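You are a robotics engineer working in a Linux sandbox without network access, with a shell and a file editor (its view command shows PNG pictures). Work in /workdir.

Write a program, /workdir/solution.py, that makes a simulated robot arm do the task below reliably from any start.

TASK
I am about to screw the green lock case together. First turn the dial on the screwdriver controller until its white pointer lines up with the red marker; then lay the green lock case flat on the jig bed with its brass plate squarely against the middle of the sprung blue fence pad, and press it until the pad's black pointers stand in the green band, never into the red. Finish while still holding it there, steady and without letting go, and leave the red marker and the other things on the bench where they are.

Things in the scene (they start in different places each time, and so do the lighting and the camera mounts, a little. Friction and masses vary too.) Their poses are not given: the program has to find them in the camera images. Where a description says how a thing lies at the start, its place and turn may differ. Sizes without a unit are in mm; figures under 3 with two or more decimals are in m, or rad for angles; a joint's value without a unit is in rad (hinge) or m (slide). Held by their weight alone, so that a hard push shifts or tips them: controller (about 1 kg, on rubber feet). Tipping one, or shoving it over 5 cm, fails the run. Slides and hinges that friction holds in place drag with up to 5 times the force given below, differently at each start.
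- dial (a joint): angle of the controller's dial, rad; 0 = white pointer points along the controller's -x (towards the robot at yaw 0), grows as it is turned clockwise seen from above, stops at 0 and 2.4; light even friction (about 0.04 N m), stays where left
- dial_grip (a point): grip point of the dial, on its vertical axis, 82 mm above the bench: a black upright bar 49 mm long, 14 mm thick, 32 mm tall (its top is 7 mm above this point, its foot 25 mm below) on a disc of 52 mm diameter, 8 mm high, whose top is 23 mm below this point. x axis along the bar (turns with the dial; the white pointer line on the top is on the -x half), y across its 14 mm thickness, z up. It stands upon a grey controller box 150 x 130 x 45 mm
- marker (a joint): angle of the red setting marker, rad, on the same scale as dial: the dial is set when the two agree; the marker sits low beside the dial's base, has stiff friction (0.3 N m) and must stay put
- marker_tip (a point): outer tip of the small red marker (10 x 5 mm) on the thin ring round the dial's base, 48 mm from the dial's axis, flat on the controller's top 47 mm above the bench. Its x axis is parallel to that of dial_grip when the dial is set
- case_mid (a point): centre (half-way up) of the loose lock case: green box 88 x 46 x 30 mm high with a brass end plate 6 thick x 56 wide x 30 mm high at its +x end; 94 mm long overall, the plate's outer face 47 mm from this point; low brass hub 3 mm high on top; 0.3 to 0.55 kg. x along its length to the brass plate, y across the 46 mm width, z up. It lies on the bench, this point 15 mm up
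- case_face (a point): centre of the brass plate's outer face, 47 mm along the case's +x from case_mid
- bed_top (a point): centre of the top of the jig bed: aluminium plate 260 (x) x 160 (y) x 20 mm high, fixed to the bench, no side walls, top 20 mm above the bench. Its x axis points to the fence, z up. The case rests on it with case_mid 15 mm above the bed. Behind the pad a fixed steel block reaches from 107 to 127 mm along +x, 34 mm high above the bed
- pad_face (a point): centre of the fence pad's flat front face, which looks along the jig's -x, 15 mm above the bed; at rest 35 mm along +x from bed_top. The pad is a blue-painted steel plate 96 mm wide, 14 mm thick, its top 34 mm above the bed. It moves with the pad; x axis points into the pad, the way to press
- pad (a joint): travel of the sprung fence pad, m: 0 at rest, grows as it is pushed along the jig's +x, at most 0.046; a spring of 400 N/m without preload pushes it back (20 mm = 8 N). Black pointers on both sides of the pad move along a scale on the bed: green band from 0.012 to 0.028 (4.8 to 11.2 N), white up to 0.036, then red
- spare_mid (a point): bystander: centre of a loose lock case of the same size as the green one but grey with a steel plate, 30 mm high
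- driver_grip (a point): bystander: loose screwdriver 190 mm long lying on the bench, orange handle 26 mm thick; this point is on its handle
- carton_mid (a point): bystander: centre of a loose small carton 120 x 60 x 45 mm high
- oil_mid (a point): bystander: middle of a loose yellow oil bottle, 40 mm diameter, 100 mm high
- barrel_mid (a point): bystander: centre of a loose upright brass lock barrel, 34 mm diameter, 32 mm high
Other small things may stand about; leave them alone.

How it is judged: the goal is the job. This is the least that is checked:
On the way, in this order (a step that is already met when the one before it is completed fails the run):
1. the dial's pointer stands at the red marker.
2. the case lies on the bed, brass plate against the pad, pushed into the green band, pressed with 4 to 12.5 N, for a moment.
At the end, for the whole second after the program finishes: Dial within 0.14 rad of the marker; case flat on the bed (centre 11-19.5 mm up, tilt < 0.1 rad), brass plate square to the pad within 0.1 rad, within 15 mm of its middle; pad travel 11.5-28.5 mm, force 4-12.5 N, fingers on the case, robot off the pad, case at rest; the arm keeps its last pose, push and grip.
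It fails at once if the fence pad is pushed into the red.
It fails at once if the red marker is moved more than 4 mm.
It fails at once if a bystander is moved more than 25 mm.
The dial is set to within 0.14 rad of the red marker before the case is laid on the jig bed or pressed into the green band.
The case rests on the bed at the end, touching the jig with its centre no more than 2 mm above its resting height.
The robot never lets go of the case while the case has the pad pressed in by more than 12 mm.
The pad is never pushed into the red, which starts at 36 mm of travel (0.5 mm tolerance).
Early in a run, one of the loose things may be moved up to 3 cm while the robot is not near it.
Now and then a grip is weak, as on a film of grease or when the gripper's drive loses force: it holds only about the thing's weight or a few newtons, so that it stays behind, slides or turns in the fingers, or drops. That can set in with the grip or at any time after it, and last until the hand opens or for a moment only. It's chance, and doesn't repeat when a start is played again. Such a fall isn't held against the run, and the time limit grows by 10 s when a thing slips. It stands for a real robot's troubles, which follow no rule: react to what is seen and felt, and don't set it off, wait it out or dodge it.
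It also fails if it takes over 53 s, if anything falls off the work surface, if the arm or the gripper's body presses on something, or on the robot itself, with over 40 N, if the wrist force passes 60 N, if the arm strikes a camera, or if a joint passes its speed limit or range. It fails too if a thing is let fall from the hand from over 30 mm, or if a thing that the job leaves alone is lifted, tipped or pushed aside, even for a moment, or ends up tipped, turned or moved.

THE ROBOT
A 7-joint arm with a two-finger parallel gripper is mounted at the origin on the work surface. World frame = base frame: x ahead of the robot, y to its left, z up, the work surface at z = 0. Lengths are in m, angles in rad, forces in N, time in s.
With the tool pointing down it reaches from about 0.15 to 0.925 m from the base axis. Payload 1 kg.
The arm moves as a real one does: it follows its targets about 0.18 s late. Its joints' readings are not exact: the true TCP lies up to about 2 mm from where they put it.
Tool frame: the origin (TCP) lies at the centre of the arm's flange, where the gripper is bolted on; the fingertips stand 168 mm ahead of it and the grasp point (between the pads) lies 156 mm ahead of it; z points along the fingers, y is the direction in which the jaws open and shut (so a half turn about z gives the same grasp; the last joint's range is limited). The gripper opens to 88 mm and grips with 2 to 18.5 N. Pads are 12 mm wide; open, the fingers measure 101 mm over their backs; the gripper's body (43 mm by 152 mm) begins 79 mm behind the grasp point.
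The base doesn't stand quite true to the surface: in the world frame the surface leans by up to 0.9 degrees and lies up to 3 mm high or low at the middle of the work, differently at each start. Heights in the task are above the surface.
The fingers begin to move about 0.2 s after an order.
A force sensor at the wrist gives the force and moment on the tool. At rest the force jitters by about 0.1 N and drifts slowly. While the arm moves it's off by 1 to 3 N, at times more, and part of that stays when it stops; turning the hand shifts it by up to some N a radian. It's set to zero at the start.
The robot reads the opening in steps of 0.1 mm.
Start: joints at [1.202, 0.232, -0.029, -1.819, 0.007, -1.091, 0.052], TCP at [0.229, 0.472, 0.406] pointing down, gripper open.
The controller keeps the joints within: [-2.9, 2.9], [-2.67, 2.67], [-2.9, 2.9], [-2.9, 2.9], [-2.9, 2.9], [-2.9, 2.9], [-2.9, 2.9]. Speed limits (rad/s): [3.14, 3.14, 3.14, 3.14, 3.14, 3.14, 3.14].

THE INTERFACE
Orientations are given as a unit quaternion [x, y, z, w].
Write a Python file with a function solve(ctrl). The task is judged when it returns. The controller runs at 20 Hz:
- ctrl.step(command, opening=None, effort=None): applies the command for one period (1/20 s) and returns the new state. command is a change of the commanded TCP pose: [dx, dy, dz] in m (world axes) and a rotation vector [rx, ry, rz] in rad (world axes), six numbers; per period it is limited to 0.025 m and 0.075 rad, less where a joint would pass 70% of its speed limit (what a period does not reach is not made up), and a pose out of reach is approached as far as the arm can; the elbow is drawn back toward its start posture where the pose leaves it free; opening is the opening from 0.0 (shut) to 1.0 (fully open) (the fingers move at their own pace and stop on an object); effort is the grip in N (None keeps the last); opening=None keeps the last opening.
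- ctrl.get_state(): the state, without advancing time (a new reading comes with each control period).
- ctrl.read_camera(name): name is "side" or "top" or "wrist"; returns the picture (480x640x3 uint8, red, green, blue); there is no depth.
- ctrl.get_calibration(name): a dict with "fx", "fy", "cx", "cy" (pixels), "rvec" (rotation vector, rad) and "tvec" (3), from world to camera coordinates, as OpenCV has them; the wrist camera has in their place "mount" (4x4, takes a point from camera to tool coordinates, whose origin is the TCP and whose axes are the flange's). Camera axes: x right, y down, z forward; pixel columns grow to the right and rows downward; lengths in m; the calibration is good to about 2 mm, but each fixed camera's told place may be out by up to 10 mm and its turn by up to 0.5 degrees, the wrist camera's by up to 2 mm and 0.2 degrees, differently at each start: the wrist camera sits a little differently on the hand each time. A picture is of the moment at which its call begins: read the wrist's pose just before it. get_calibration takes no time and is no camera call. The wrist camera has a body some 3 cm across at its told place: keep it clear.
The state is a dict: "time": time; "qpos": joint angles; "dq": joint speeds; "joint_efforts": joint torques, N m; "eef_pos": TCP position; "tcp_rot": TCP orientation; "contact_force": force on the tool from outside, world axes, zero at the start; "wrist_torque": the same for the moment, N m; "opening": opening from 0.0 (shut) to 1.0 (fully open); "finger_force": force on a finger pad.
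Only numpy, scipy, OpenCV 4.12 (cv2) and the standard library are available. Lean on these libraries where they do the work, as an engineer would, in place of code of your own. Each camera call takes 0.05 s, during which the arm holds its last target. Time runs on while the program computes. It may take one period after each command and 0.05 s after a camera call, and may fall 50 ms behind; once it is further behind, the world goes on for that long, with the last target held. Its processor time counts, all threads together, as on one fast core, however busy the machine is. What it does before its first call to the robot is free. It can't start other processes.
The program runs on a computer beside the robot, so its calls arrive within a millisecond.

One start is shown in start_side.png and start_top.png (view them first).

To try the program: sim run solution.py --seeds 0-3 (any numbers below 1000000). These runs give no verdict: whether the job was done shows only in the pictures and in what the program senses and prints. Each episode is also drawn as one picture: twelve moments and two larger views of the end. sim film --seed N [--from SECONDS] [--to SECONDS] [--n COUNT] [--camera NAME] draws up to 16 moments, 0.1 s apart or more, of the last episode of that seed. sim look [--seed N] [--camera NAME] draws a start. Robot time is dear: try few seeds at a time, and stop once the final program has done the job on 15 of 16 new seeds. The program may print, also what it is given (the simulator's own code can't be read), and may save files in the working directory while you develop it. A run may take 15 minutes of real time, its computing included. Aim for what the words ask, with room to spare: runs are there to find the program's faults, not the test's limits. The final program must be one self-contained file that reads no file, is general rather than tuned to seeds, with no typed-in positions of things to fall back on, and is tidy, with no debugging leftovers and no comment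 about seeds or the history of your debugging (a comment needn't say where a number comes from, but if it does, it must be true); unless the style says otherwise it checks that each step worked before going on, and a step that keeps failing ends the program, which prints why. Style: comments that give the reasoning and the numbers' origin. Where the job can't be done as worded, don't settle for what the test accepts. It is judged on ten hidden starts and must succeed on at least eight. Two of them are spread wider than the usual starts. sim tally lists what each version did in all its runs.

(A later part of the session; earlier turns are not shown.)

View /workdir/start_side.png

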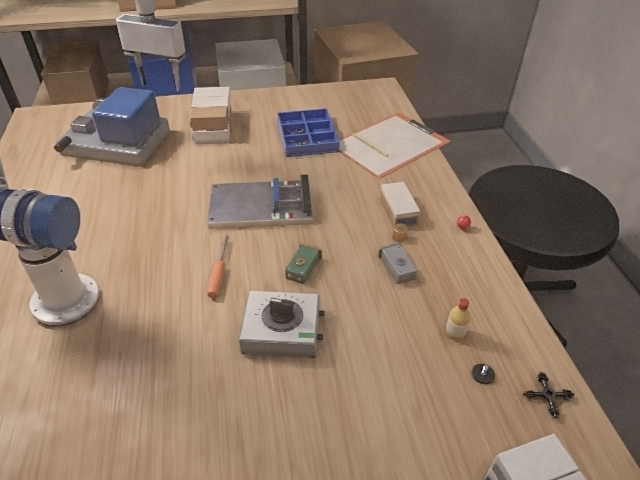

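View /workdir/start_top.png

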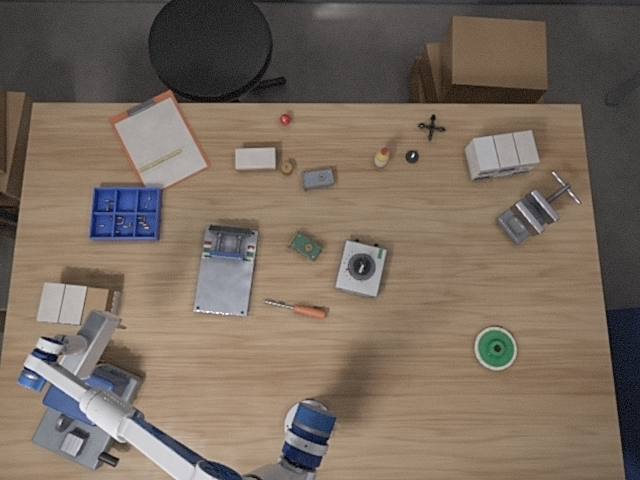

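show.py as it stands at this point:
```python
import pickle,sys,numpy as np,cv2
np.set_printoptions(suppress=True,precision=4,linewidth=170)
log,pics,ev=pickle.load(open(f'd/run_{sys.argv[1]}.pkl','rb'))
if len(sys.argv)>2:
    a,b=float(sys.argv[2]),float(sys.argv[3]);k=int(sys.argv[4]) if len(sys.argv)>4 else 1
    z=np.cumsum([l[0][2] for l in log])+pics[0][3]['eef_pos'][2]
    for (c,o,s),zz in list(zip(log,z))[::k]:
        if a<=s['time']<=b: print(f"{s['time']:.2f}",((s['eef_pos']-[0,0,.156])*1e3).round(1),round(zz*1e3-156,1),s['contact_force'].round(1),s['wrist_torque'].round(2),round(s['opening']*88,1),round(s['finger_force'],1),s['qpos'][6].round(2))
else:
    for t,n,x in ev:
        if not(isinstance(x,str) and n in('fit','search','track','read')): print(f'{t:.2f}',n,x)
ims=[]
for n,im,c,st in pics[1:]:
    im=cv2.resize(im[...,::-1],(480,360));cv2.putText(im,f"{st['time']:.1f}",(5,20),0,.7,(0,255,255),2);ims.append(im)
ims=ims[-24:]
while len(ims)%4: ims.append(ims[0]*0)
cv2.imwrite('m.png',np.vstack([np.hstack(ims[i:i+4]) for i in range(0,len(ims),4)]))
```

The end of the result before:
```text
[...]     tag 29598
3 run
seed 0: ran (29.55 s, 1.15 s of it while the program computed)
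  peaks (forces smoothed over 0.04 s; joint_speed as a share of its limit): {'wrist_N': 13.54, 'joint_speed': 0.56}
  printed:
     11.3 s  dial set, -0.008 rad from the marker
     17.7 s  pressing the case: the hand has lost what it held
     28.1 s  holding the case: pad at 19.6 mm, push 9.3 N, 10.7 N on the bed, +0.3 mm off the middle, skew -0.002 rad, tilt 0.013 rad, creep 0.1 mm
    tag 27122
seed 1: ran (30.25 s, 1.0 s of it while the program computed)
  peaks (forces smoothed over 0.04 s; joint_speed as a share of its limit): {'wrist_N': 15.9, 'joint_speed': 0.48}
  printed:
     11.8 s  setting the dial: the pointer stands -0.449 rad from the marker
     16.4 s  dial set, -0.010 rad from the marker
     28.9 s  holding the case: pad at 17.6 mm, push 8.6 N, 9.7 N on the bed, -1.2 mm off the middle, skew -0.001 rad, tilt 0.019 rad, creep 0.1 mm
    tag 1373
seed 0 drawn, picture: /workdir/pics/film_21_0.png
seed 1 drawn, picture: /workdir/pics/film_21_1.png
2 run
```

```bash
cd /workdir; python3 show.py 11431 29.5 33.5 2;python3 show.py 11431 | tail -48 | grep -v -E "fit|search"
```

View /workdir/m.png

```bash
cd /workdir; sed -n '/^class Arm/,$p' solution.py
```

```text
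29.52 [ 472.4 -323.8   37.3] 37.3 [-6.6  1.8  7.8] [ 0.06  1.14 -0.  ] 45.8 18.5 -0.53
29.62 [ 475.1 -323.9   37.3] 37.6 [-7.4  1.9  7.7] [0.09 1.31 0.02] 45.8 18.5 -0.53
29.72 [ 477.8 -324.    37.3] 37.9 [-8.7  2.4  8.2] [0.1  1.47 0.02] 45.8 18.5 -0.53
29.82 [ 479.8 -324.    37.3] 38.2 [-8.6  2.5  7.9] [0.09 1.55 0.02] 45.8 18.5 -0.53
29.92 [ 480.5 -324.1   37.4] 38.5 [-8.9  2.   6.8] [0.04 1.54 0.02] 45.8 18.5 -0.53
30.02 [ 480.7 -324.1   37.4] 38.7 [-8.7  1.7  5.6] [-0.02  1.49  0.07] 45.8 18.5 -0.53
30.17 [ 481.1 -324.1   37.3] 38.8 [-3.6 -0.3  1. ] [-0.01  0.8  -0.04] 45.8 18.5 -0.53
30.27 [ 482.1 -323.9   37.2] 38.8 [-4.4 -0.1  0.4] [-0.07  0.85 -0.04] 45.8 18.5 -0.53
30.37 [ 482.5 -323.8   37.2] 38.8 [-4.4 -0.6  0.1] [-0.18  0.85 -0.04] 45.8 18.5 -0.53
30.47 [ 482.5 -323.8   37.2] 38.8 [-4.4 -0.6  0.2] [-0.16  0.87 -0.03] 45.8 18.5 -0.53
30.62 [ 482.5 -323.8   37.2] 38.7 [-4.5 -0.5  0.1] [-0.13  0.86 -0.05] 45.8 18.5 -0.53
30.72 [ 482.4 -323.9   37.2] 38.5 [-4.5  0.3  1.6] [ 0.05  0.88 -0.03] 45.8 18.5 -0.53
30.82 [ 481.8 -323.6   37.3] 38.5 [-3.4 -0.6  0.8] [-0.11  0.73 -0.04] 45.8 18.5 -0.53
30.92 [ 479.5 -322.5   37.2] 38.3 [-2.8 -0.3 -0.7] [-0.11  0.63 -0.07] 45.8 18.5 -0.54
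31.02 [ 476.7 -321.4   37.2] 38.1 [-1.6  0.2 -2.6] [-0.05  0.48 -0.11] 45.8 18.5 -0.54
31.12 [ 473.8 -321.    37.3] 37.8 [-0.6  1.  -4.1] [-0.    0.32 -0.1 ] 45.8 18.5 -0.55
31.22 [ 470.8 -320.9   37.4] 37.5 [-0.1  1.3 -4.9] [ 0.03  0.17 -0.07] 45.8 18.5 -0.55
31.32 [ 467.7 -321.1   37.6] 37.2 [ 0.8  0.9 -4.8] [ 0.04 -0.04 -0.04] 45.8 18.5 -0.55
31.42 [ 464.2 -321.6   37.7] 36.9 [ 0.6  0.7 -5. ] [ 0.02 -0.03 -0.03] 45.8 18.5 -0.56
31.52 [ 460.1 -322.1   37.5] 36.6 [ 0.7  1.1 -4.1] [ 0.04 -0.02 -0.02] 45.8 18.5 -0.56
31.62 [ 456.3 -322.5   37.4] 36.3 [ 0.7  1.4 -3.8] [ 0.05 -0.02 -0.03] 45.8 18.5 -0.57
31.72 [ 452.8 -322.7   37.3] 36.0 [ 0.9  1.  -2.8] [ 0.08 -0.05 -0.04] 45.8 18.5 -0.57
31.82 [ 450.2 -323.    37.3] 35.8 [ 1.2  0.7 -1.7] [ 0.12 -0.07 -0.04] 45.8 18.5 -0.57
31.92 [ 449.4 -323.    37.2] 35.8 [ 1.6  1.1 -0.3] [ 0.16 -0.11 -0.06] 45.8 18.5 -0.58
32.02 [ 449.1 -323.1   37.2] 35.8 [1.9 1.3 1. ] [ 0.23 -0.15 -0.05] 45.8 18.5 -0.58
32.17 [ 448.6 -323.4   37.2] 35.8 [1.9 1.5 1.9] [ 0.24 -0.17 -0.05] 45.8 18.5 -0.58
32.27 [ 448.3 -323.5   37.1] 35.8 [1.9 1.5 2.1] [ 0.25 -0.2  -0.07] 45.8 18.5 -0.58
32.37 [ 447.6 -323.6   36.8] 35.8 [0.6 0.9 0.1] [ 0.01 -0.01 -0.03] 49.8 0.0 -0.58
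32.47 [ 446.8 -323.5   36.5] 35.8 [ 0.5  0.8 -0.1] [ 0.01 -0.   -0.03] 57.0 0.0 -0.58
32.57 [ 447.1 -323.2   36.5] 35.8 [0.7 1.  0.1] [ 0.    0.01 -0.03] 57.9 0.0 -0.58
32.67 [ 447.2 -322.8   36.3] 38.5 [ 0.5  0.8 -0.1] [ 0.01 -0.01 -0.03] 58.0 0.0 -0.58
32.77 [ 447.1 -322.4   36.7] 52.3 [ 0.5  1.1 -0.4] [ 0.    0.   -0.03] 58.0 0.0 -0.58
32.87 [ 447.  -322.2   44.2] 77.1 [ 0.4  1.4 -1.1] [ 0.   -0.   -0.03] 58.0 0.0 -0.58
32.97 [ 447.6 -322.4   62.6] 107.4 [0.  1.3 0.1] [ 0.02 -0.01 -0.03] 58.0 0.0 -0.58
33.07 [ 448.1 -322.8   88.1] 126.7 [ 1.3  1.8 -0.6] [ 0.01 -0.02 -0.02] 58.0 0.0 -0.58
33.17 [ 448.4 -323.1  111.3] 135.0 [ 1.   0.9 -0.1] [ 0.01 -0.01 -0.02] 58.0 0.0 -0.58
33.27 [ 448.2 -323.1  126.3] 135.0 [0.8 1.1 0.7] [ 0.01 -0.01 -0.03] 58.0 0.0 -0.58
33.37 [ 444.7 -325.1  132.4] 135.0 [1.2 1.9 0.1] [ 0.02 -0.03 -0.02] 58.0 0.0 -0.59
33.47 [ 435.3 -331.6  134.4] 135.0 [0.1 1.5 0.7] [ 0.    0.01 -0.04] 69.6 0.0 -0.61
23.52 set_jaws >
23.92 track [ 0.0015 -0.0008 -0.0008 -0.0078 -0.0009  0.0155  0.    ]
24.52 track [ 0.0002 -0.0009 -0.0008 -0.0079 -0.002   0.0168  0.    ]
24.52 carry >
26.57 track [ 0.0003 -0.0007 -0.0007 -0.0078 -0.0013  0.0146  0.    ]
26.57 carry 0.0003
26.57 lay >
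26.72 lower >
28.22 track [ 0.001  -0.0005 -0.0007 -0.0076  0.0009 -0.0004  0.    ]
28.22 press >
28.22 slide >
30.07 track [ 0.0003 -0.0008 -0.0007 -0.0076  0.0043 -0.0007  0.    ]
30.07 confirm >
30.52 track [ 0.0065 -0.0073 -0.0007 -0.0075  0.0021 -0.0016  0.    ]
30.52 let_go >
30.52 slide >
32.07 set_jaws >
32.62 pick >
37.04 set_jaws >
37.44 track [ 0.0012 -0.0003 -0.0007 -0.0072  0.001  -0.0011  0.    ]
38.09 track [ 0.0002 -0.0004 -0.0007 -0.0073  0.0014  0.0003  0.    ]
38.09 carry >
38.59 track [ 0.0002 -0.0004 -0.0007 -0.0074  0.001   0.001   0.    ]
38.59 carry 0.0002
38.59 lay >
38.74 lower >
39.99 track [ 0.0002 -0.0004 -0.0007 -0.0072  0.001  -0.0008  0.    ]
39.99 press >
39.99 slide >
41.84 track [ 0.0003 -0.0005 -0.0007 -0.0072  0.0055  0.0002  0.    ]
41.84 confirm >
42.29 track [ 0.     -0.0005 -0.0007 -0.0073  0.0057 -0.0003  0.    ]
```

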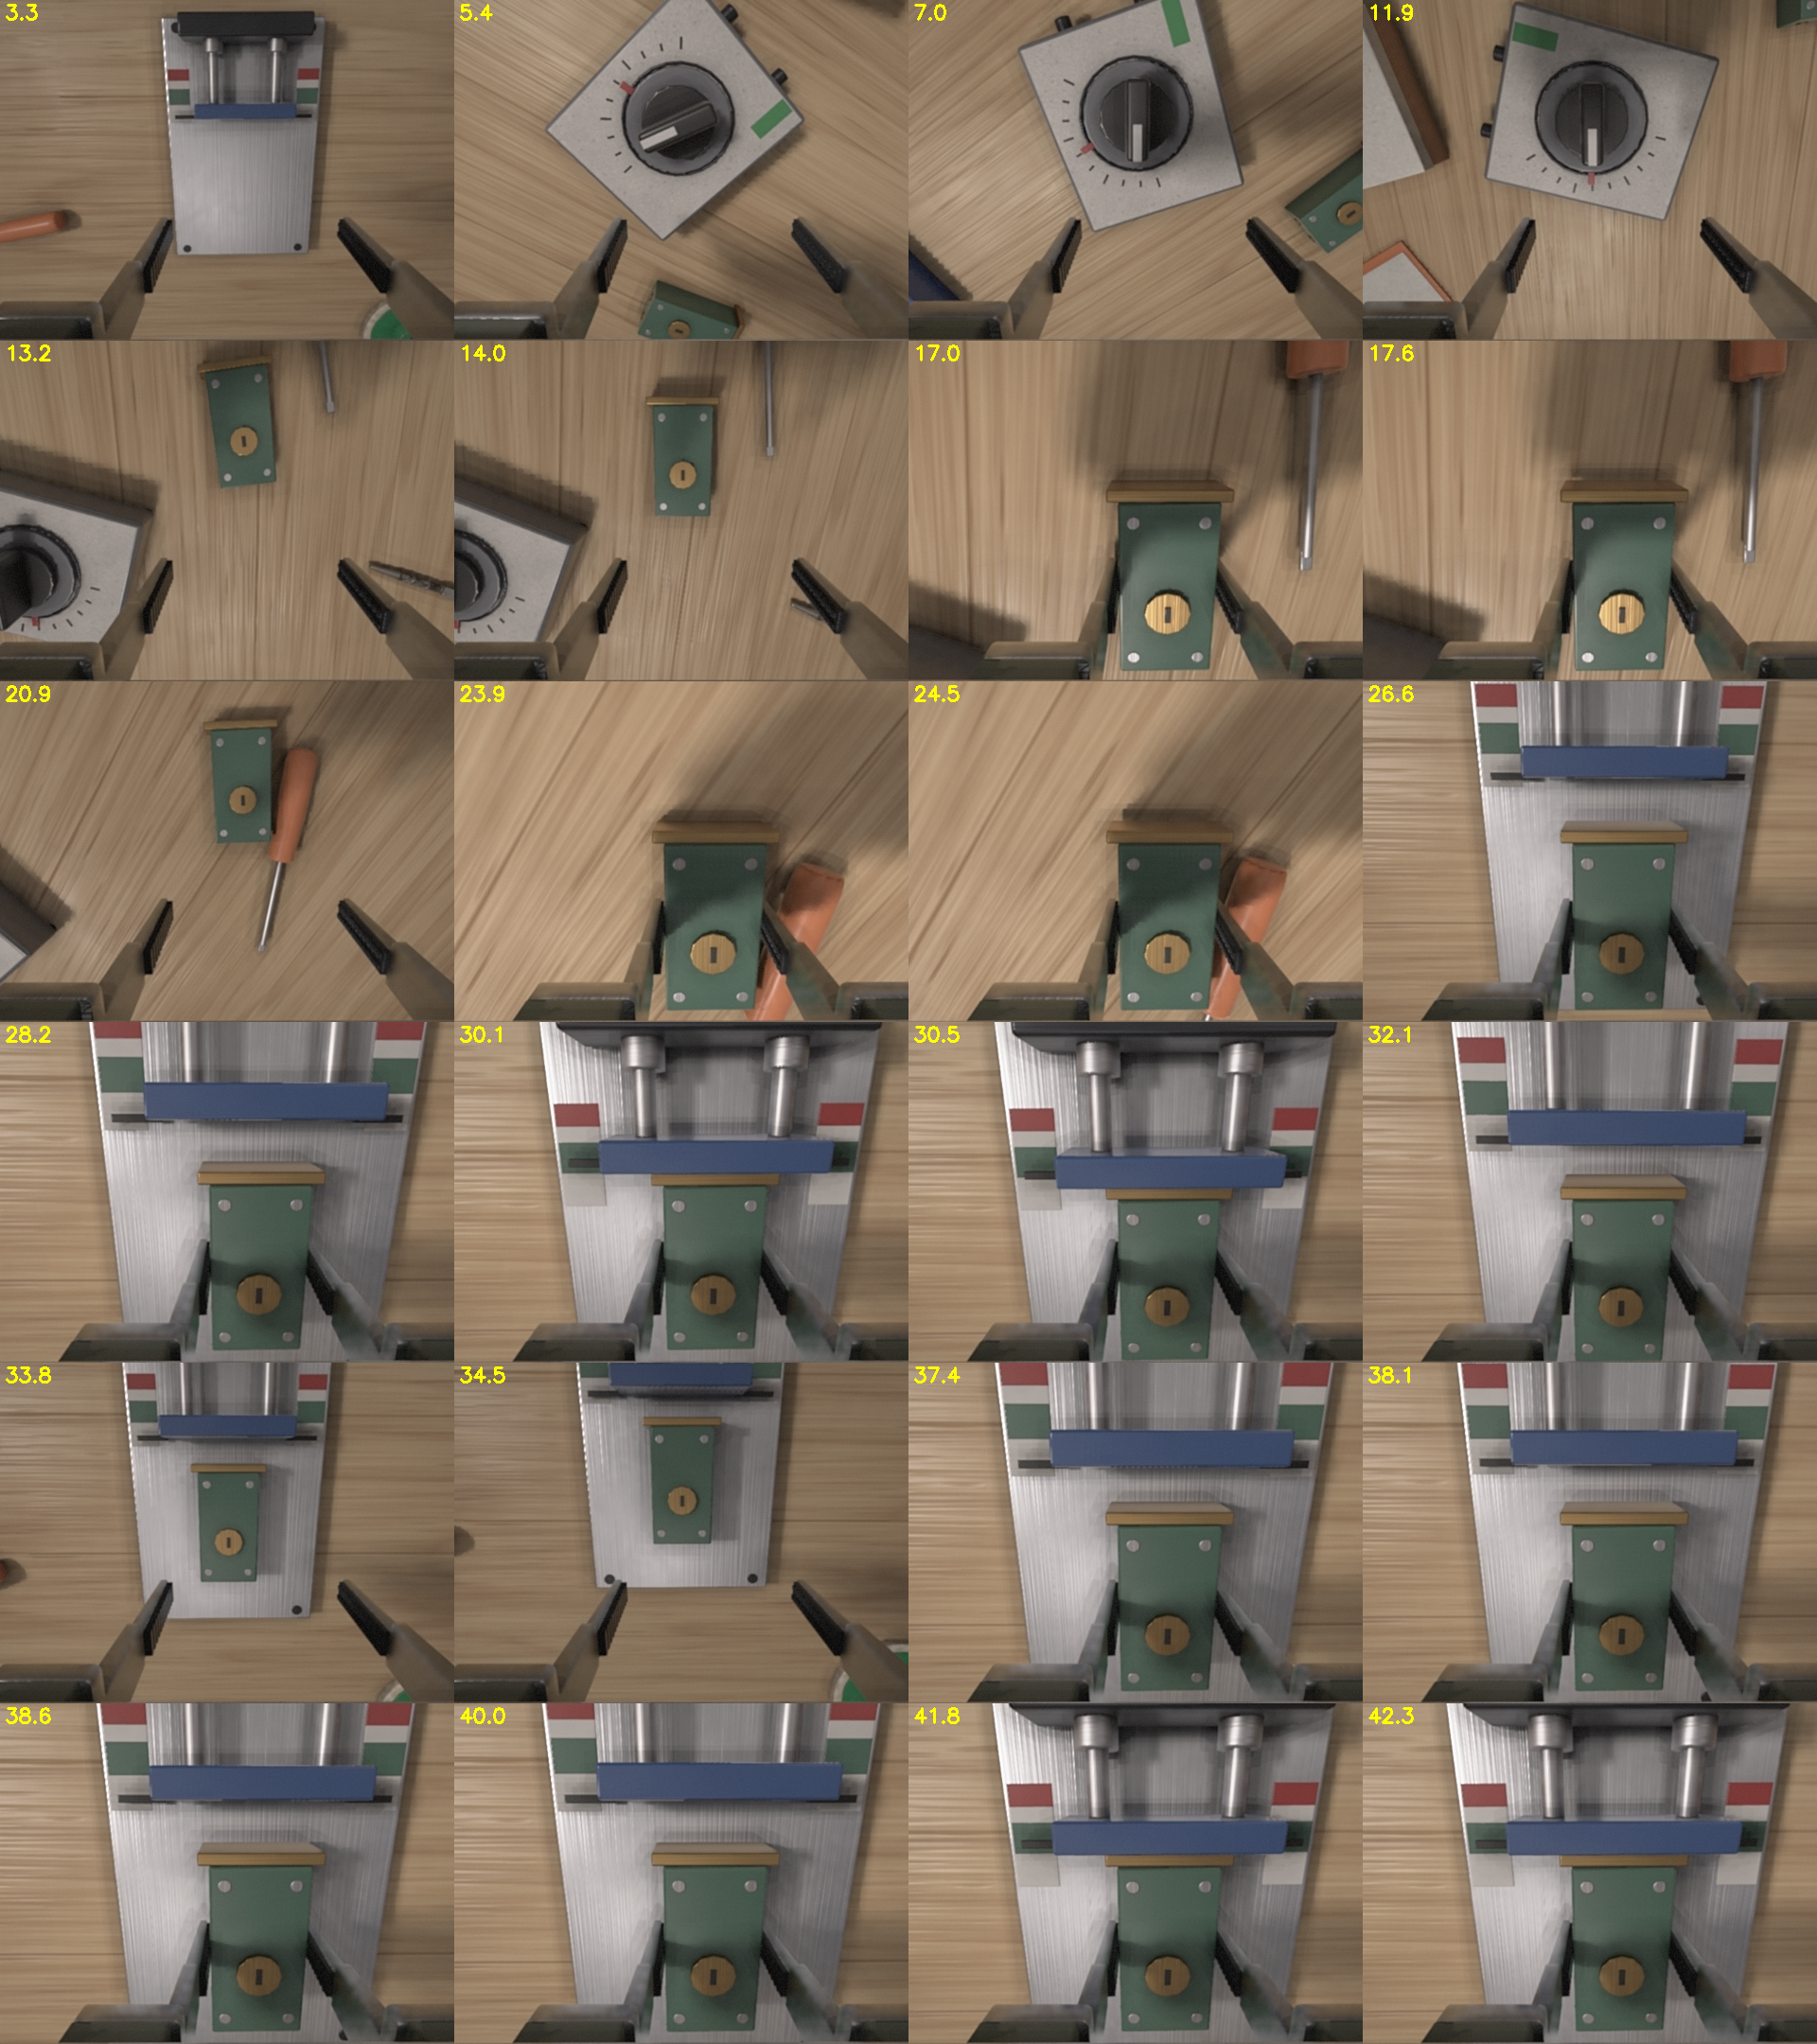

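```text
class Arm:
    """The arm with its tool pointing down, commanded by grasp point and yaw."""

    def __init__(self, ctrl):
        self.ctrl = ctrl
        self.state = ctrl.get_state()
        self.calibration = ctrl.get_calibration("wrist")
        self.mount = np.array(self.calibration["mount"])
        self.mount_error = np.zeros(3)  # see correct_mount
        self.adopt_reading()

    @property
    def pose(self):
        """The measured grasp point and yaw."""
        tool = Rotation.from_quat(self.state["tcp_rot"]).as_matrix()
        return level_pose(self.state["eef_pos"] + GRASP_DEPTH * tool[:, 2], bearing(tool[:, 0]))

    @property
    def force(self):
        return np.array(self.state["contact_force"])

    @property
    def gap(self):
        return self.state["opening"] * FULL_OPENING

    def adopt_reading(self):
        """Take the measured pose for the controller's target, which cannot be read."""
        self.target = self.state["eef_pos"] - GRASP_DEPTH * UP
        self.rotation = Rotation.from_quat(self.state["tcp_rot"])
        self.yaw = bearing(self.target) + wrist_turn(self.target, self.pose[3])

    def step(self, target, yaw, gap=None):
        rotation = pointing_down(yaw)
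        command = np.r_[target - self.target, (rotation * self.rotation.inv()).as_rotvec()]
        self.state = self.ctrl.step(command, None if gap is None else gap / FULL_OPENING, GRIP)
        self.target, self.yaw, self.rotation = np.array(target), yaw, rotation

    def hold(self, seconds):
        """Stand still and return the mean force."""
        forces = []
        for _ in range(round(seconds / PERIOD)):
            self.step(self.target, self.yaw)
            forces.append(self.force)
        return np.mean(forces, axis=0)

    def settle(self):
        """Wait for the hand to stop. Joint speeds would not tell: the elbow goes on drifting."""
        self.hold(0.2)  # The arm follows 0.18 s late.
        for _ in range(12):
            before = self.pose
            self.hold(PERIOD)
            change = self.pose - before
            if np.linalg.norm(change[:3]) < 0.4 * MM and abs(wrap(change[3])) < 0.002:
                break

    def path(self, goal, yaw, speed):
        """Targets for a straight move, with ramps of speed that keep within all limits."""
        start, start_yaw = self.target, self.yaw
        distance, turn = np.linalg.norm(goal - start), yaw - start_yaw
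        wrist = turn - (bearing(goal) - bearing(start))
        cruise = max(distance / speed, abs(turn) / TURN_SPEED, abs(wrist) / WRIST_SPEED)
        # Cruise time x ramp time is fixed by the acceleration; a short move is all ramps.
        product = max(distance / ACCELERATION, abs(turn) / TURN_ACCELERATION, PERIOD ** 2)
        cruise = max(cruise, np.sqrt(product))
        rates = np.convolve(*(np.ones(int(np.ceil(t / PERIOD))) for t in (cruise, product / cruise)))
        return [(start + share * (goal - start), start_yaw + share * turn)
                for share in np.cumsum(rates) / rates.sum()]

    def glide(self, goal, yaw=None, speed=SPEED, gap=None, holding=None):
        """Send a move without waiting for the arm to catch up.

        It backs off from a collision, and stops if a thing of the width `holding` is lost.
        """
        before = self.force
        for target, target_yaw in self.path(goal, self.yaw if yaw is None else yaw, speed):
            self.step(target, target_yaw, gap)
            push = self.force - before
            if min(np.linalg.norm(push), np.linalg.norm(self.force)) > BUMP:
                self.step(self.pose[:3] + 3 * MM * push / np.linalg.norm(push), self.yaw)
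                self.settle()
                raise StepFailed("the hand ran into something")
            if holding and not self.grips(holding):
                raise StepFailed("the hand has lost what it held")

    def move(self, goal, yaw=None, speed=SPEED, gap=None):
        """Move through free space and come to rest, making up what the controller clipped."""
        self.glide(goal, yaw, speed, gap)
        self.settle()
        yaw = self.yaw
        twist = (Rotation.from_quat(self.state["tcp_rot"]) * self.rotation.inv()).magnitude()
        if np.linalg.norm(self.pose[:3] - goal) > 3 * MM or twist > 0.015:
            self.adopt_reading()
            self.glide(goal, yaw, speed)
            self.settle()

    def feel_down(self, height, speed, free_force, touch):
        """Go down to a height, but stop where the force rises by `touch`; say if it did."""
        path = self.path(np.r_[self.target[:2], height], self.yaw, speed)
        for target, yaw in path + 4 * path[-1:]:  # 4 periods more for the arm's lag
            self.step(target, yaw)
            if self.force[2] - free_force[2] > touch:
                self.step(np.r_[target[:2], self.pose[2]], yaw)  # The target had run ahead.
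                return True
        return False

    def rise(self):
        if self.target[2] < TRAVEL_HEIGHT - 10 * MM:
            self.glide(np.r_[self.target[:2], TRAVEL_HEIGHT])

    def set_jaws(self, gap):
        """Order an opening and wait for the fingers, which start 0.2 s late, to stop."""
        self.step(self.target, self.yaw, gap)
        self.hold(0.3)
        for _ in range(30):
            before = self.gap
            self.hold(PERIOD)
            if abs(self.gap - before) < 0.15 * MM:
                break

    def grips(self, width):
        """Whether the jaws stand at this width; a thing that sits askew spreads them more."""
        return -3 * MM < self.gap - width < 8 * MM

    def top_view(self):
        c = self.ctrl.get_calibration("top")
        world_to_camera = np.c_[Rotation.from_rotvec(c["rvec"]).as_matrix(), c["tvec"]]
        return View(self.ctrl.read_camera("top"), c, world_to_camera)

    def wrist_view(self):
        self.state = self.ctrl.get_state()
        image = self.ctrl.read_camera("wrist")
        tool = np.eye(4)
        tool[:3] = np.c_[Rotation.from_quat(self.state["tcp_rot"]).as_matrix(), self.state["eef_pos"]]
        return View(image, self.calibration, np.linalg.inv(tool @ self.mount)[:3])

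    def look_at(self, point, yaw, height=TRAVEL_HEIGHT, ahead=20 * MM):
        """Picture a point with the camera nearly plumb above it.

        From there no side faces show, and an error in height hardly shifts the measured place.
        The camera leans back towards the fingers, so it stands a little `ahead` of the point.
        """
        yaw = reachable_yaw(point, yaw)
        camera = [self.mount[0, 3] - ahead, -self.mount[1, 3], 0]  # The tool's y is to its right.
        goal = np.r_[point[:2], height] - turned(camera, yaw)
        self.rise()
        self.move(goal, np.clip(yaw, *(bearing(goal) + WRIST_RANGE * np.array([-1, 1]))),
                  gap=FULL_OPENING)
        return self.wrist_view()

    def correct_mount(self, first, first_yaw, second, second_yaw):
        """Correct the camera's place from two sightings of one point; return the true point.

        An error in the camera's place turns with the hand: seen = true + turned(error, yaw).
        """
        error = complex(*(second - first)[:2]) / (np.exp(1j * second_yaw) - np.exp(1j * first_yaw))
        if abs(error) > 7 * MM:  # more than the calibration can be out
            raise StepFailed("the two sightings disagree")
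        self.mount_error = np.array([error.real, error.imag, 0])
        self.mount[:2, 3] -= [error.real, -error.imag]
        return second - turned(self.mount_error, second_yaw)


def report(arm, text):
    print(f"{arm.state['time']:5.1f} s  {text}")


def persist(arm, name, action):
    """Do a step, and do it again while it fails, up to TRIES times."""
    for _ in range(TRIES):
        try:
            return action()
        except StepFailed as failure:
            reason = failure
            report(arm, f"{name}: {reason}")
    raise StepFailed(f"{name} failed {TRIES} times, the last time because {reason}")


# ------------------------------------------------------------------------------ finding things

def survey(arm):
    """Rough poses of the jig, the dial and the case, searched for in front of the robot."""
    view = arm.top_view()
    things = [("jig", JIG_SKETCH, BED_HEIGHT), ("controller", CONTROLLER_SKETCH, RING_HEIGHT),
              ("green case", CASE_SKETCH, 2 * CASE_MID)]
    return [view.search(name, sketch, [0.55, 0, height], (0.42, 0.7), 4 * MM)
            for name, sketch, height in things]


def measure_jig(arm, rough):
    # From this height and this far ahead the whole bed is in the picture, between the fingers.
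    view = arm.look_at(rough[:3], rough[3], height=0.2, ahead=65 * MM)
    guess = view.search("jig", JIG_SKETCH, rough[:3], (0.21, 0.21), 4 * MM)
    return view.fit("jig", JIG_EDGES, guess)


# ------------------------------------------------------------------------------------ the dial

class DialJob:
    """Turns the dial to its marker."""

    def __init__(self, arm, rough):
        self.arm = arm
        self.box_yaw = rough[3]  # up to a half turn
        self.ring = rough[:3]    # centre of the ring that carries the marker
        self.pointer = None      # world direction of the white pointer
        self.error = None        # the turn that would bring it to the marker

    def read(self, yaw):
        view = self.arm.look_at(self.ring, yaw)
        guess = view.search("controller", CONTROLLER_SKETCH, self.ring, (0.16, 0.16), 4 * MM)
        if np.linalg.norm(guess[:2] - self.ring[:2]) > 30 * MM:  # The ring may leave the picture.
            view = self.arm.look_at(guess[:3], yaw)
        self.ring = view.fit("dial", RING_EDGES, guess)[:3]
        self.pointer = pointer_bearing(view, self.ring)
        # The dial's range is under half a turn, so the short way round never meets a stop.
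        self.error = wrap(marker_bearing(view, self.ring) - self.pointer)

    def grip_yaw(self):
        """Of the two ways to grip the bar, the nearest that leaves the wrist room for the turn."""
        wrists = wrist_turn(self.ring, self.pointer) + np.pi * np.arange(-2, 3)
        excess = np.maximum(abs(wrists), abs(wrists + self.error)) - (WRIST_RANGE - 0.1)
        yaws = bearing(self.ring) + wrists
        return yaws[np.lexsort([abs(yaws - self.arm.yaw), np.maximum(excess, 0)])[0]]

    def measure(self):
        """Find the axis from two sides: a grip 3 mm off it would shove the controller about."""
        apart = 0.8  # With this much between the views, their noise is hardly magnified.
        self.read(bearing(self.ring) + wrap(2 * wrist_turn(self.ring, self.box_yaw)) / 2 + apart)
        first, first_yaw = self.ring, self.arm.yaw
        to_grip = self.grip_yaw() - first_yaw
        self.read(first_yaw + (to_grip if abs(to_grip) > apart else -apart))
        self.ring = self.arm.correct_mount(first, first_yaw, self.ring, self.arm.yaw)

    def turn(self):
        arm = self.arm
        if self.error is None:
            self.read(arm.yaw)
        if abs(self.error) > DIAL_TOLERANCE:
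            yaw, turn = self.grip_yaw(), self.error
            self.error = None  # unknown from the moment the dial is touched
            # The pads take the top 23 mm of the bar, and the tips stay 7 mm above its disc.
            grip = self.ring + (BAR_TOP - 11 * MM) * UP
            clear = BAR_WIDTH + 22 * MM
            arm.glide(grip + 35 * MM * UP, yaw, gap=clear)
            arm.move(grip, speed=0.12)
            try:
                arm.set_jaws(0)
                if not arm.grips(BAR_WIDTH):
                    raise StepFailed("the fingers did not close on the bar")
                # Leaning on the dial by 2 mm, under 10 N, keeps the controller's feet planted;
                # otherwise a stiff dial twists the whole box.
                arm.glide(grip - 2 * MM * UP)
                arm.hold(0.1)
                arm.glide(arm.target, yaw + turn)
                arm.settle()
            finally:
                arm.set_jaws(clear)
            self.read(arm.yaw)
        if abs(self.error) > DIAL_TOLERANCE:
            raise StepFailed(f"the pointer stands {self.error:+.3f} rad from the marker")
        report(arm, f"dial set, {self.error:+.3f} rad from the marker")


# ------------------------------------------------------------------------------------ the case

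class CaseJob:
    """Brings the case to the jig and presses it against the pad."""

    CLEAR = CASE_WIDTH + 12 * MM  # opening round the case; small, as neighbours may be close
    # Gripping 7 mm above the centre keeps the tips 10 mm off the bench, and the gripper's body
    # 101 mm up, higher than the dial.
    GRIP_ABOVE = 7 * MM
    # Where on the bed the case is put down: its corners, 55 mm out, clear the pad by 15 mm
    # however it is turned.
    LANDING = np.array([-35 * MM, 0, CASE_MID])
    BED_LOAD = 8.0  # more than the heaviest case (5.4 N), so that the bed is sure to bear it
    ARM_YIELD = 0.25  # measured: the arm gives way about 5 mm while the pad goes in 20 mm

    def __init__(self, arm, rough, jig):
        self.arm, self.jig = arm, jig
        self.case = rough      # its pose when last seen
        self.in_hand = None    # its pose in the hand, while it is held
        self.hanging = None    # the force reading just before it was set down
        self.pressing = False  # whether it may have the pad pushed in

    def over_bed(self, point, margin=0.0):
        x, y, _ = to_local(self.jig, point[:3])
        return abs(x) < 130 * MM + margin and abs(y) < 80 * MM + margin

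    def floor(self):
        """The height of what is beneath the case: the bed or the bench."""
        return self.jig[2] - (0 if self.over_bed(self.case) else BED_HEIGHT)

    def grip_yaw(self):
        """Along the case with the camera over the brass plate, or reversed if out of reach."""
        reversed_grip = abs(wrist_turn(self.case[:3], self.case[3])) > WRIST_RANGE
        return reachable_yaw(self.case[:3], self.case[3] + np.pi * reversed_grip)

    def locate(self):
        """Measure the case afresh: it may have been moved or dropped since it was last seen."""
        height = TRAVEL_HEIGHT
        for _ in range(TRIES):
            expected = np.r_[self.case[:2], self.floor() + 2 * CASE_MID]
            view = self.arm.look_at(expected, self.grip_yaw(), height)
            try:
                self.case = view.search("green case", CASE_SKETCH, expected, (0.2, 0.2), 2.5 * MM)
                self.case[2] -= CASE_MID
                self.case = view.fit("green case", CASE_EDGES, self.case, 0.1, 0.1)
            except StepFailed:
                height += 40 * MM  # for a wider view
                continue
            if np.linalg.norm(self.case[:2] - expected[:2]) < 25 * MM:  # Side faces hardly show.
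                return
            height = TRAVEL_HEIGHT
        raise StepFailed("the green case is not to be seen lying hub up")

    def note_in_hand(self):
        hand = self.arm.pose
        self.in_hand = np.r_[to_local(hand, self.case[:3]), self.case[3:] - hand[3:]]

    def carried_pose(self):
        """Where the case is now if it has not moved in the hand."""
        hand = self.arm.pose
        return np.r_[to_world(hand, self.in_hand[:3]), hand[3:] + self.in_hand[3:]]

    def track(self, view):
        """Measure the held case; return how far its ends have moved in the hand since last time."""
        self.case = expected = self.carried_pose()
        if not self.arm.grips(CASE_WIDTH):
            raise StepFailed("the case is not between the fingers")
        # Between parallel jaws the case can pitch but not roll.
        self.case = view.fit("held case", CASE_EDGES, np.r_[expected[:5], 0], pitch_slack=0.1)
        self.note_in_hand()
        if self.arm.state["finger_force"] < GRIP / 2:
            raise StepFailed("the grip has lost its force")
        ends = np.array([[CASE_FACE, 0, 0], [-CASE_FACE, 0, 0]])
        return np.linalg.norm(to_world(self.case, ends) - to_world(expected, ends), axis=1).max()

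    def straddle(self):
        """Bring the open fingers down beside the case, feeling for anything in their way.

        After a fall the case may lie against a neighbour or the bed. Then a shallow grip will
        do, or else one nearer an end.
        """
        arm = self.arm
        gap = self.CLEAR + 2 * CASE_MID * abs(np.sin(self.case[5]))  # A leaning case is wider.
        tips_at_top = self.case[2] + CASE_MID + FINGERTIP
        for along in (0, -25 * MM, 25 * MM):
            spot = to_world(self.case, [along, 0, self.GRIP_ABOVE])
            arm.glide(np.r_[spot[:2], tips_at_top + 70 * MM], self.grip_yaw(), gap=gap)
            arm.move(np.r_[spot[:2], tips_at_top + 18 * MM], speed=0.2)  # above the 45 mm boxes
            if arm.feel_down(spot[2], 0.035, arm.force, touch=4):
                arm.move(arm.target + MM * UP)
            if arm.target[2] < tips_at_top - 2 * MM:
                return
            arm.rise()
        raise StepFailed("there is no room for the fingers beside the case")

    def pick(self):
        arm = self.arm
        self.locate()
        self.straddle()
        self.note_in_hand()
        arm.set_jaws(0)
        self.track(arm.wrist_view())
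        # A short lift shows whether the case comes along, from a height it can safely fall.
        arm.move(arm.target + 10 * MM * UP)
        slip = self.track(arm.wrist_view())
        if slip > 3 * MM:
            raise StepFailed(f"the case slipped {slip / MM:.0f} mm as it was lifted")

    def carry(self):
        """Bring the case over the landing place, as square to the jig as the wrist allows."""
        arm = self.arm
        landing = to_world(self.jig, self.LANDING)
        yaw = reachable_yaw(landing, self.jig[3] - self.in_hand[3])
        level = landing[2] - self.in_hand[2]  # the hand's height with the case on the bed
        x, y, _ = to_local(self.jig, self.case[:3]) - self.LANDING
        short_of_pad = x < 12 * MM  # there the case is free to turn
        if self.over_bed(self.case) and short_of_pad:
            legs = [(np.r_[landing[:2], arm.target[2]], yaw)]
        else:
            # The underside starts 62 mm above the bench, over the fence (54) and the boxes (45),
            # and ends 20 mm above the bed, so that a fall would be short.
            lifted = np.r_[arm.target[:2], level + 42 * MM]
            legs = [(lifted, arm.yaw), (np.r_[landing[:2], level + 20 * MM], yaw)]
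            if not short_of_pad:  # Stay high until abreast of the landing place, then go in.
                abreast = to_world(self.jig, self.LANDING + [0, np.clip(y, -0.13, 0.13), 0])
                legs.insert(1, (np.r_[abreast[:2], lifted[2]], (arm.yaw + 2 * yaw) / 3))
        try:
            for goal, goal_yaw in legs:
                arm.glide(goal, goal_yaw, speed=0.3, holding=CASE_WIDTH)
                arm.hold(0.1)  # so that the lagging arm does not cut the corner
        finally:
            self.case = self.carried_pose()  # Should it have fallen, this is where to look.
        arm.settle()
        return self.track(arm.wrist_view())

    def lower(self):
        """Lower the case until it is felt to rest on something."""
        arm = self.arm
        # The measured heights are good to about 3 mm, and a tilted case touches sooner.
        clearance = self.case[2] - CASE_MID - self.floor() - CASE_FACE * abs(self.case[4])
        near = arm.target[2] - max(0, clearance - 4 * MM)
        self.hanging = arm.hold(0.15)
        # The sensor errs by up to 3 N in fast motion, so there it takes 6 N to count as touch.
        touched = (arm.feel_down(near, 0.06, self.hanging, touch=6)
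                   or arm.feel_down(near - 20 * MM, 0.01, self.hanging, touch=3))
        if not touched:
            raise StepFailed("nothing was felt beneath the case")
        arm.step(arm.target - MM * UP, arm.yaw)  # keeps the contact

    def lay(self):
        """Line the case up with the pad, allowing for how it sits in the hand, and set it down."""
        arm = self.arm
        landing = to_world(self.jig, self.LANDING)
        yaw = reachable_yaw(landing, self.jig[3] - self.in_hand[3])
        arm.glide(np.r_[(landing - turned(self.in_hand[:3], yaw))[:2], arm.target[2]], yaw)
        self.lower()
        self.track(arm.wrist_view())
        if abs(self.case[2] - landing[2]) > 5 * MM:
            raise StepFailed("the case has not come down on the bed")

    def slide(self, distance):
        """Move the hand along the jig with an even load on the bed.

        The bed may lean, and the arm bears down as it pushes. It is about 5 N/mm stiff, so the
        gain below gives a time constant of 0.3 s, safely longer than the arm's lag.
        """
        arm = self.arm
        path = arm.path(arm.target + turned([distance, 0, 0], self.jig[3]), arm.yaw, 0.035)
        for target, yaw in path + 8 * path[-1:]:
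            excess = arm.force[2] - self.hanging[2] - self.BED_LOAD
            height = arm.target[2] + np.clip(0.03 * excess, -0.15, 0.3) * MM
            # A slipping grip bears no load: do not chase it until the fingertips meet the bed.
            arm.step(np.r_[target[:2], max(height, target[2] - 3 * MM)], yaw)

    def face(self):
        """The centre of the brass plate in the jig's frame."""
        return to_local(self.jig, to_world(self.case, [CASE_FACE, 0, 0]))

    def press(self):
        """Push by distance, not by force: the sensor's 3 N of error are 7 mm of travel."""
        arm = self.arm
        self.pressing = True
        travel = self.face()[0] - PAD_REST  # negative while there is still a gap
        for _ in range(3):
            self.slide(BAND_MIDDLE - travel + self.ARM_YIELD * (BAND_MIDDLE - max(travel, 0)))
            view = arm.wrist_view()
            slip, travel = self.track(view), pad_travel(view, self.jig)
            if slip > 4 * MM:
                raise StepFailed(f"the case slipped {slip / MM:.0f} mm as it was pressed")
            if abs(self.face()[0] - PAD_REST - travel) > 4 * MM:
                raise StepFailed("the brass plate is not against the pad")
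            if abs(travel - BAND_MIDDLE) < 2.5 * MM:
                return
        raise StepFailed(f"the pad stays at {travel / MM:.1f} mm")

    def confirm(self):
        """Check the result with the arm still, to about half of what the task allows."""
        arm = self.arm
        force = turned(arm.hold(0.4) - self.hanging, -self.jig[3])
        view = arm.wrist_view()
        creep, travel = self.track(view), pad_travel(view, self.jig)
        aside, skew = self.face()[1], wrap(self.case[3] - self.jig[3])
        tilt = np.hypot(*self.case[4:])
        summary = (f"pad at {travel / MM:.1f} mm, push {-force[0]:.1f} N, {force[2]:.1f} N on the "
                   f"bed, {aside / MM:+.1f} mm off the middle, skew {skew:+.3f} rad, "
                   f"tilt {tilt:.3f} rad, creep {creep / MM:.1f} mm")
        if (abs(travel - BAND_MIDDLE) > 4 * MM or abs(aside) > 7 * MM or abs(skew) > 0.05
                or tilt > 0.06 or creep > 1.5 * MM or force[2] < 1):
            raise StepFailed(f"the case is not seated ({summary})")
        report(arm, f"holding the case: {summary}")

    def let_go(self):
        """Open the hand, but only with the pad released and the case set down."""
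        arm = self.arm
        if self.pressing:
            self.unload_pad()
        elif arm.grips(CASE_WIDTH) and self.case[2] - CASE_MID > self.floor() + 3 * MM:
            self.lower()
        arm.set_jaws(self.CLEAR)
        self.in_hand, self.pressing = None, False

    def unload_pad(self):
        """Draw back until the pad is well short of the 12 mm beyond which one must hold on."""
        self.slide(min(0, self.LANDING[0] + 10 * MM - to_local(self.jig, self.arm.target)[0]))
        for _ in range(3):
            if pad_travel(self.arm.wrist_view(), self.jig) < 9 * MM:
                return
            self.slide(-10 * MM)
        raise StepFailed("the pad stays pressed, so the case cannot be let go")

    def run(self):
        if self.in_hand is not None:  # The last try ended with a grip that cannot be trusted.
            self.let_go()
        self.pick()
        off_centre = np.linalg.norm(self.in_hand[:3] + self.GRIP_ABOVE * UP) > 7 * MM
        if off_centre or abs(wrap(self.in_hand[3])) > np.pi / 2:
            # A makeshift grip is not fit to press with, and in a reversed one the camera cannot
            # watch the pad. The bed is known to be clear, so the case is gripped again there.
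            self.carry()
            self.let_go()
            self.pick()
        slip = self.carry()
        if slip > 3 * MM:
            raise StepFailed(f"the case slipped {slip / MM:.0f} mm as it was carried")
        if abs(self.case[4]) > 0.05:
            raise StepFailed("the case sits tilted in the hand")
        self.lay()
        self.press()
        self.confirm()


def solve(ctrl):
    arm = Arm(ctrl)
    try:
        rough_jig, rough_dial, rough_case = persist(arm, "finding the things", lambda: survey(arm))
        # The jig is fixed to the bench, so it can be measured first, while the hand is empty.
        jig = persist(arm, "measuring the jig", lambda: measure_jig(arm, rough_jig))
        # What the top camera was out by for the jig, it is out by for the others.
        top_error = level_pose(np.r_[(rough_jig - jig)[:2], 0], 0)
        dial = DialJob(arm, rough_dial - top_error)
        persist(arm, "reading the dial", dial.measure)
        jig[:3] -= turned(arm.mount_error, jig[3])  # That error was not known at the time.
        persist(arm, "setting the dial", dial.turn)
        persist(arm, "pressing the case", CaseJob(arm, rough_case - top_error, jig).run)
    except StepFailed as failure:
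        report(arm, f"stopped: {failure}")
```

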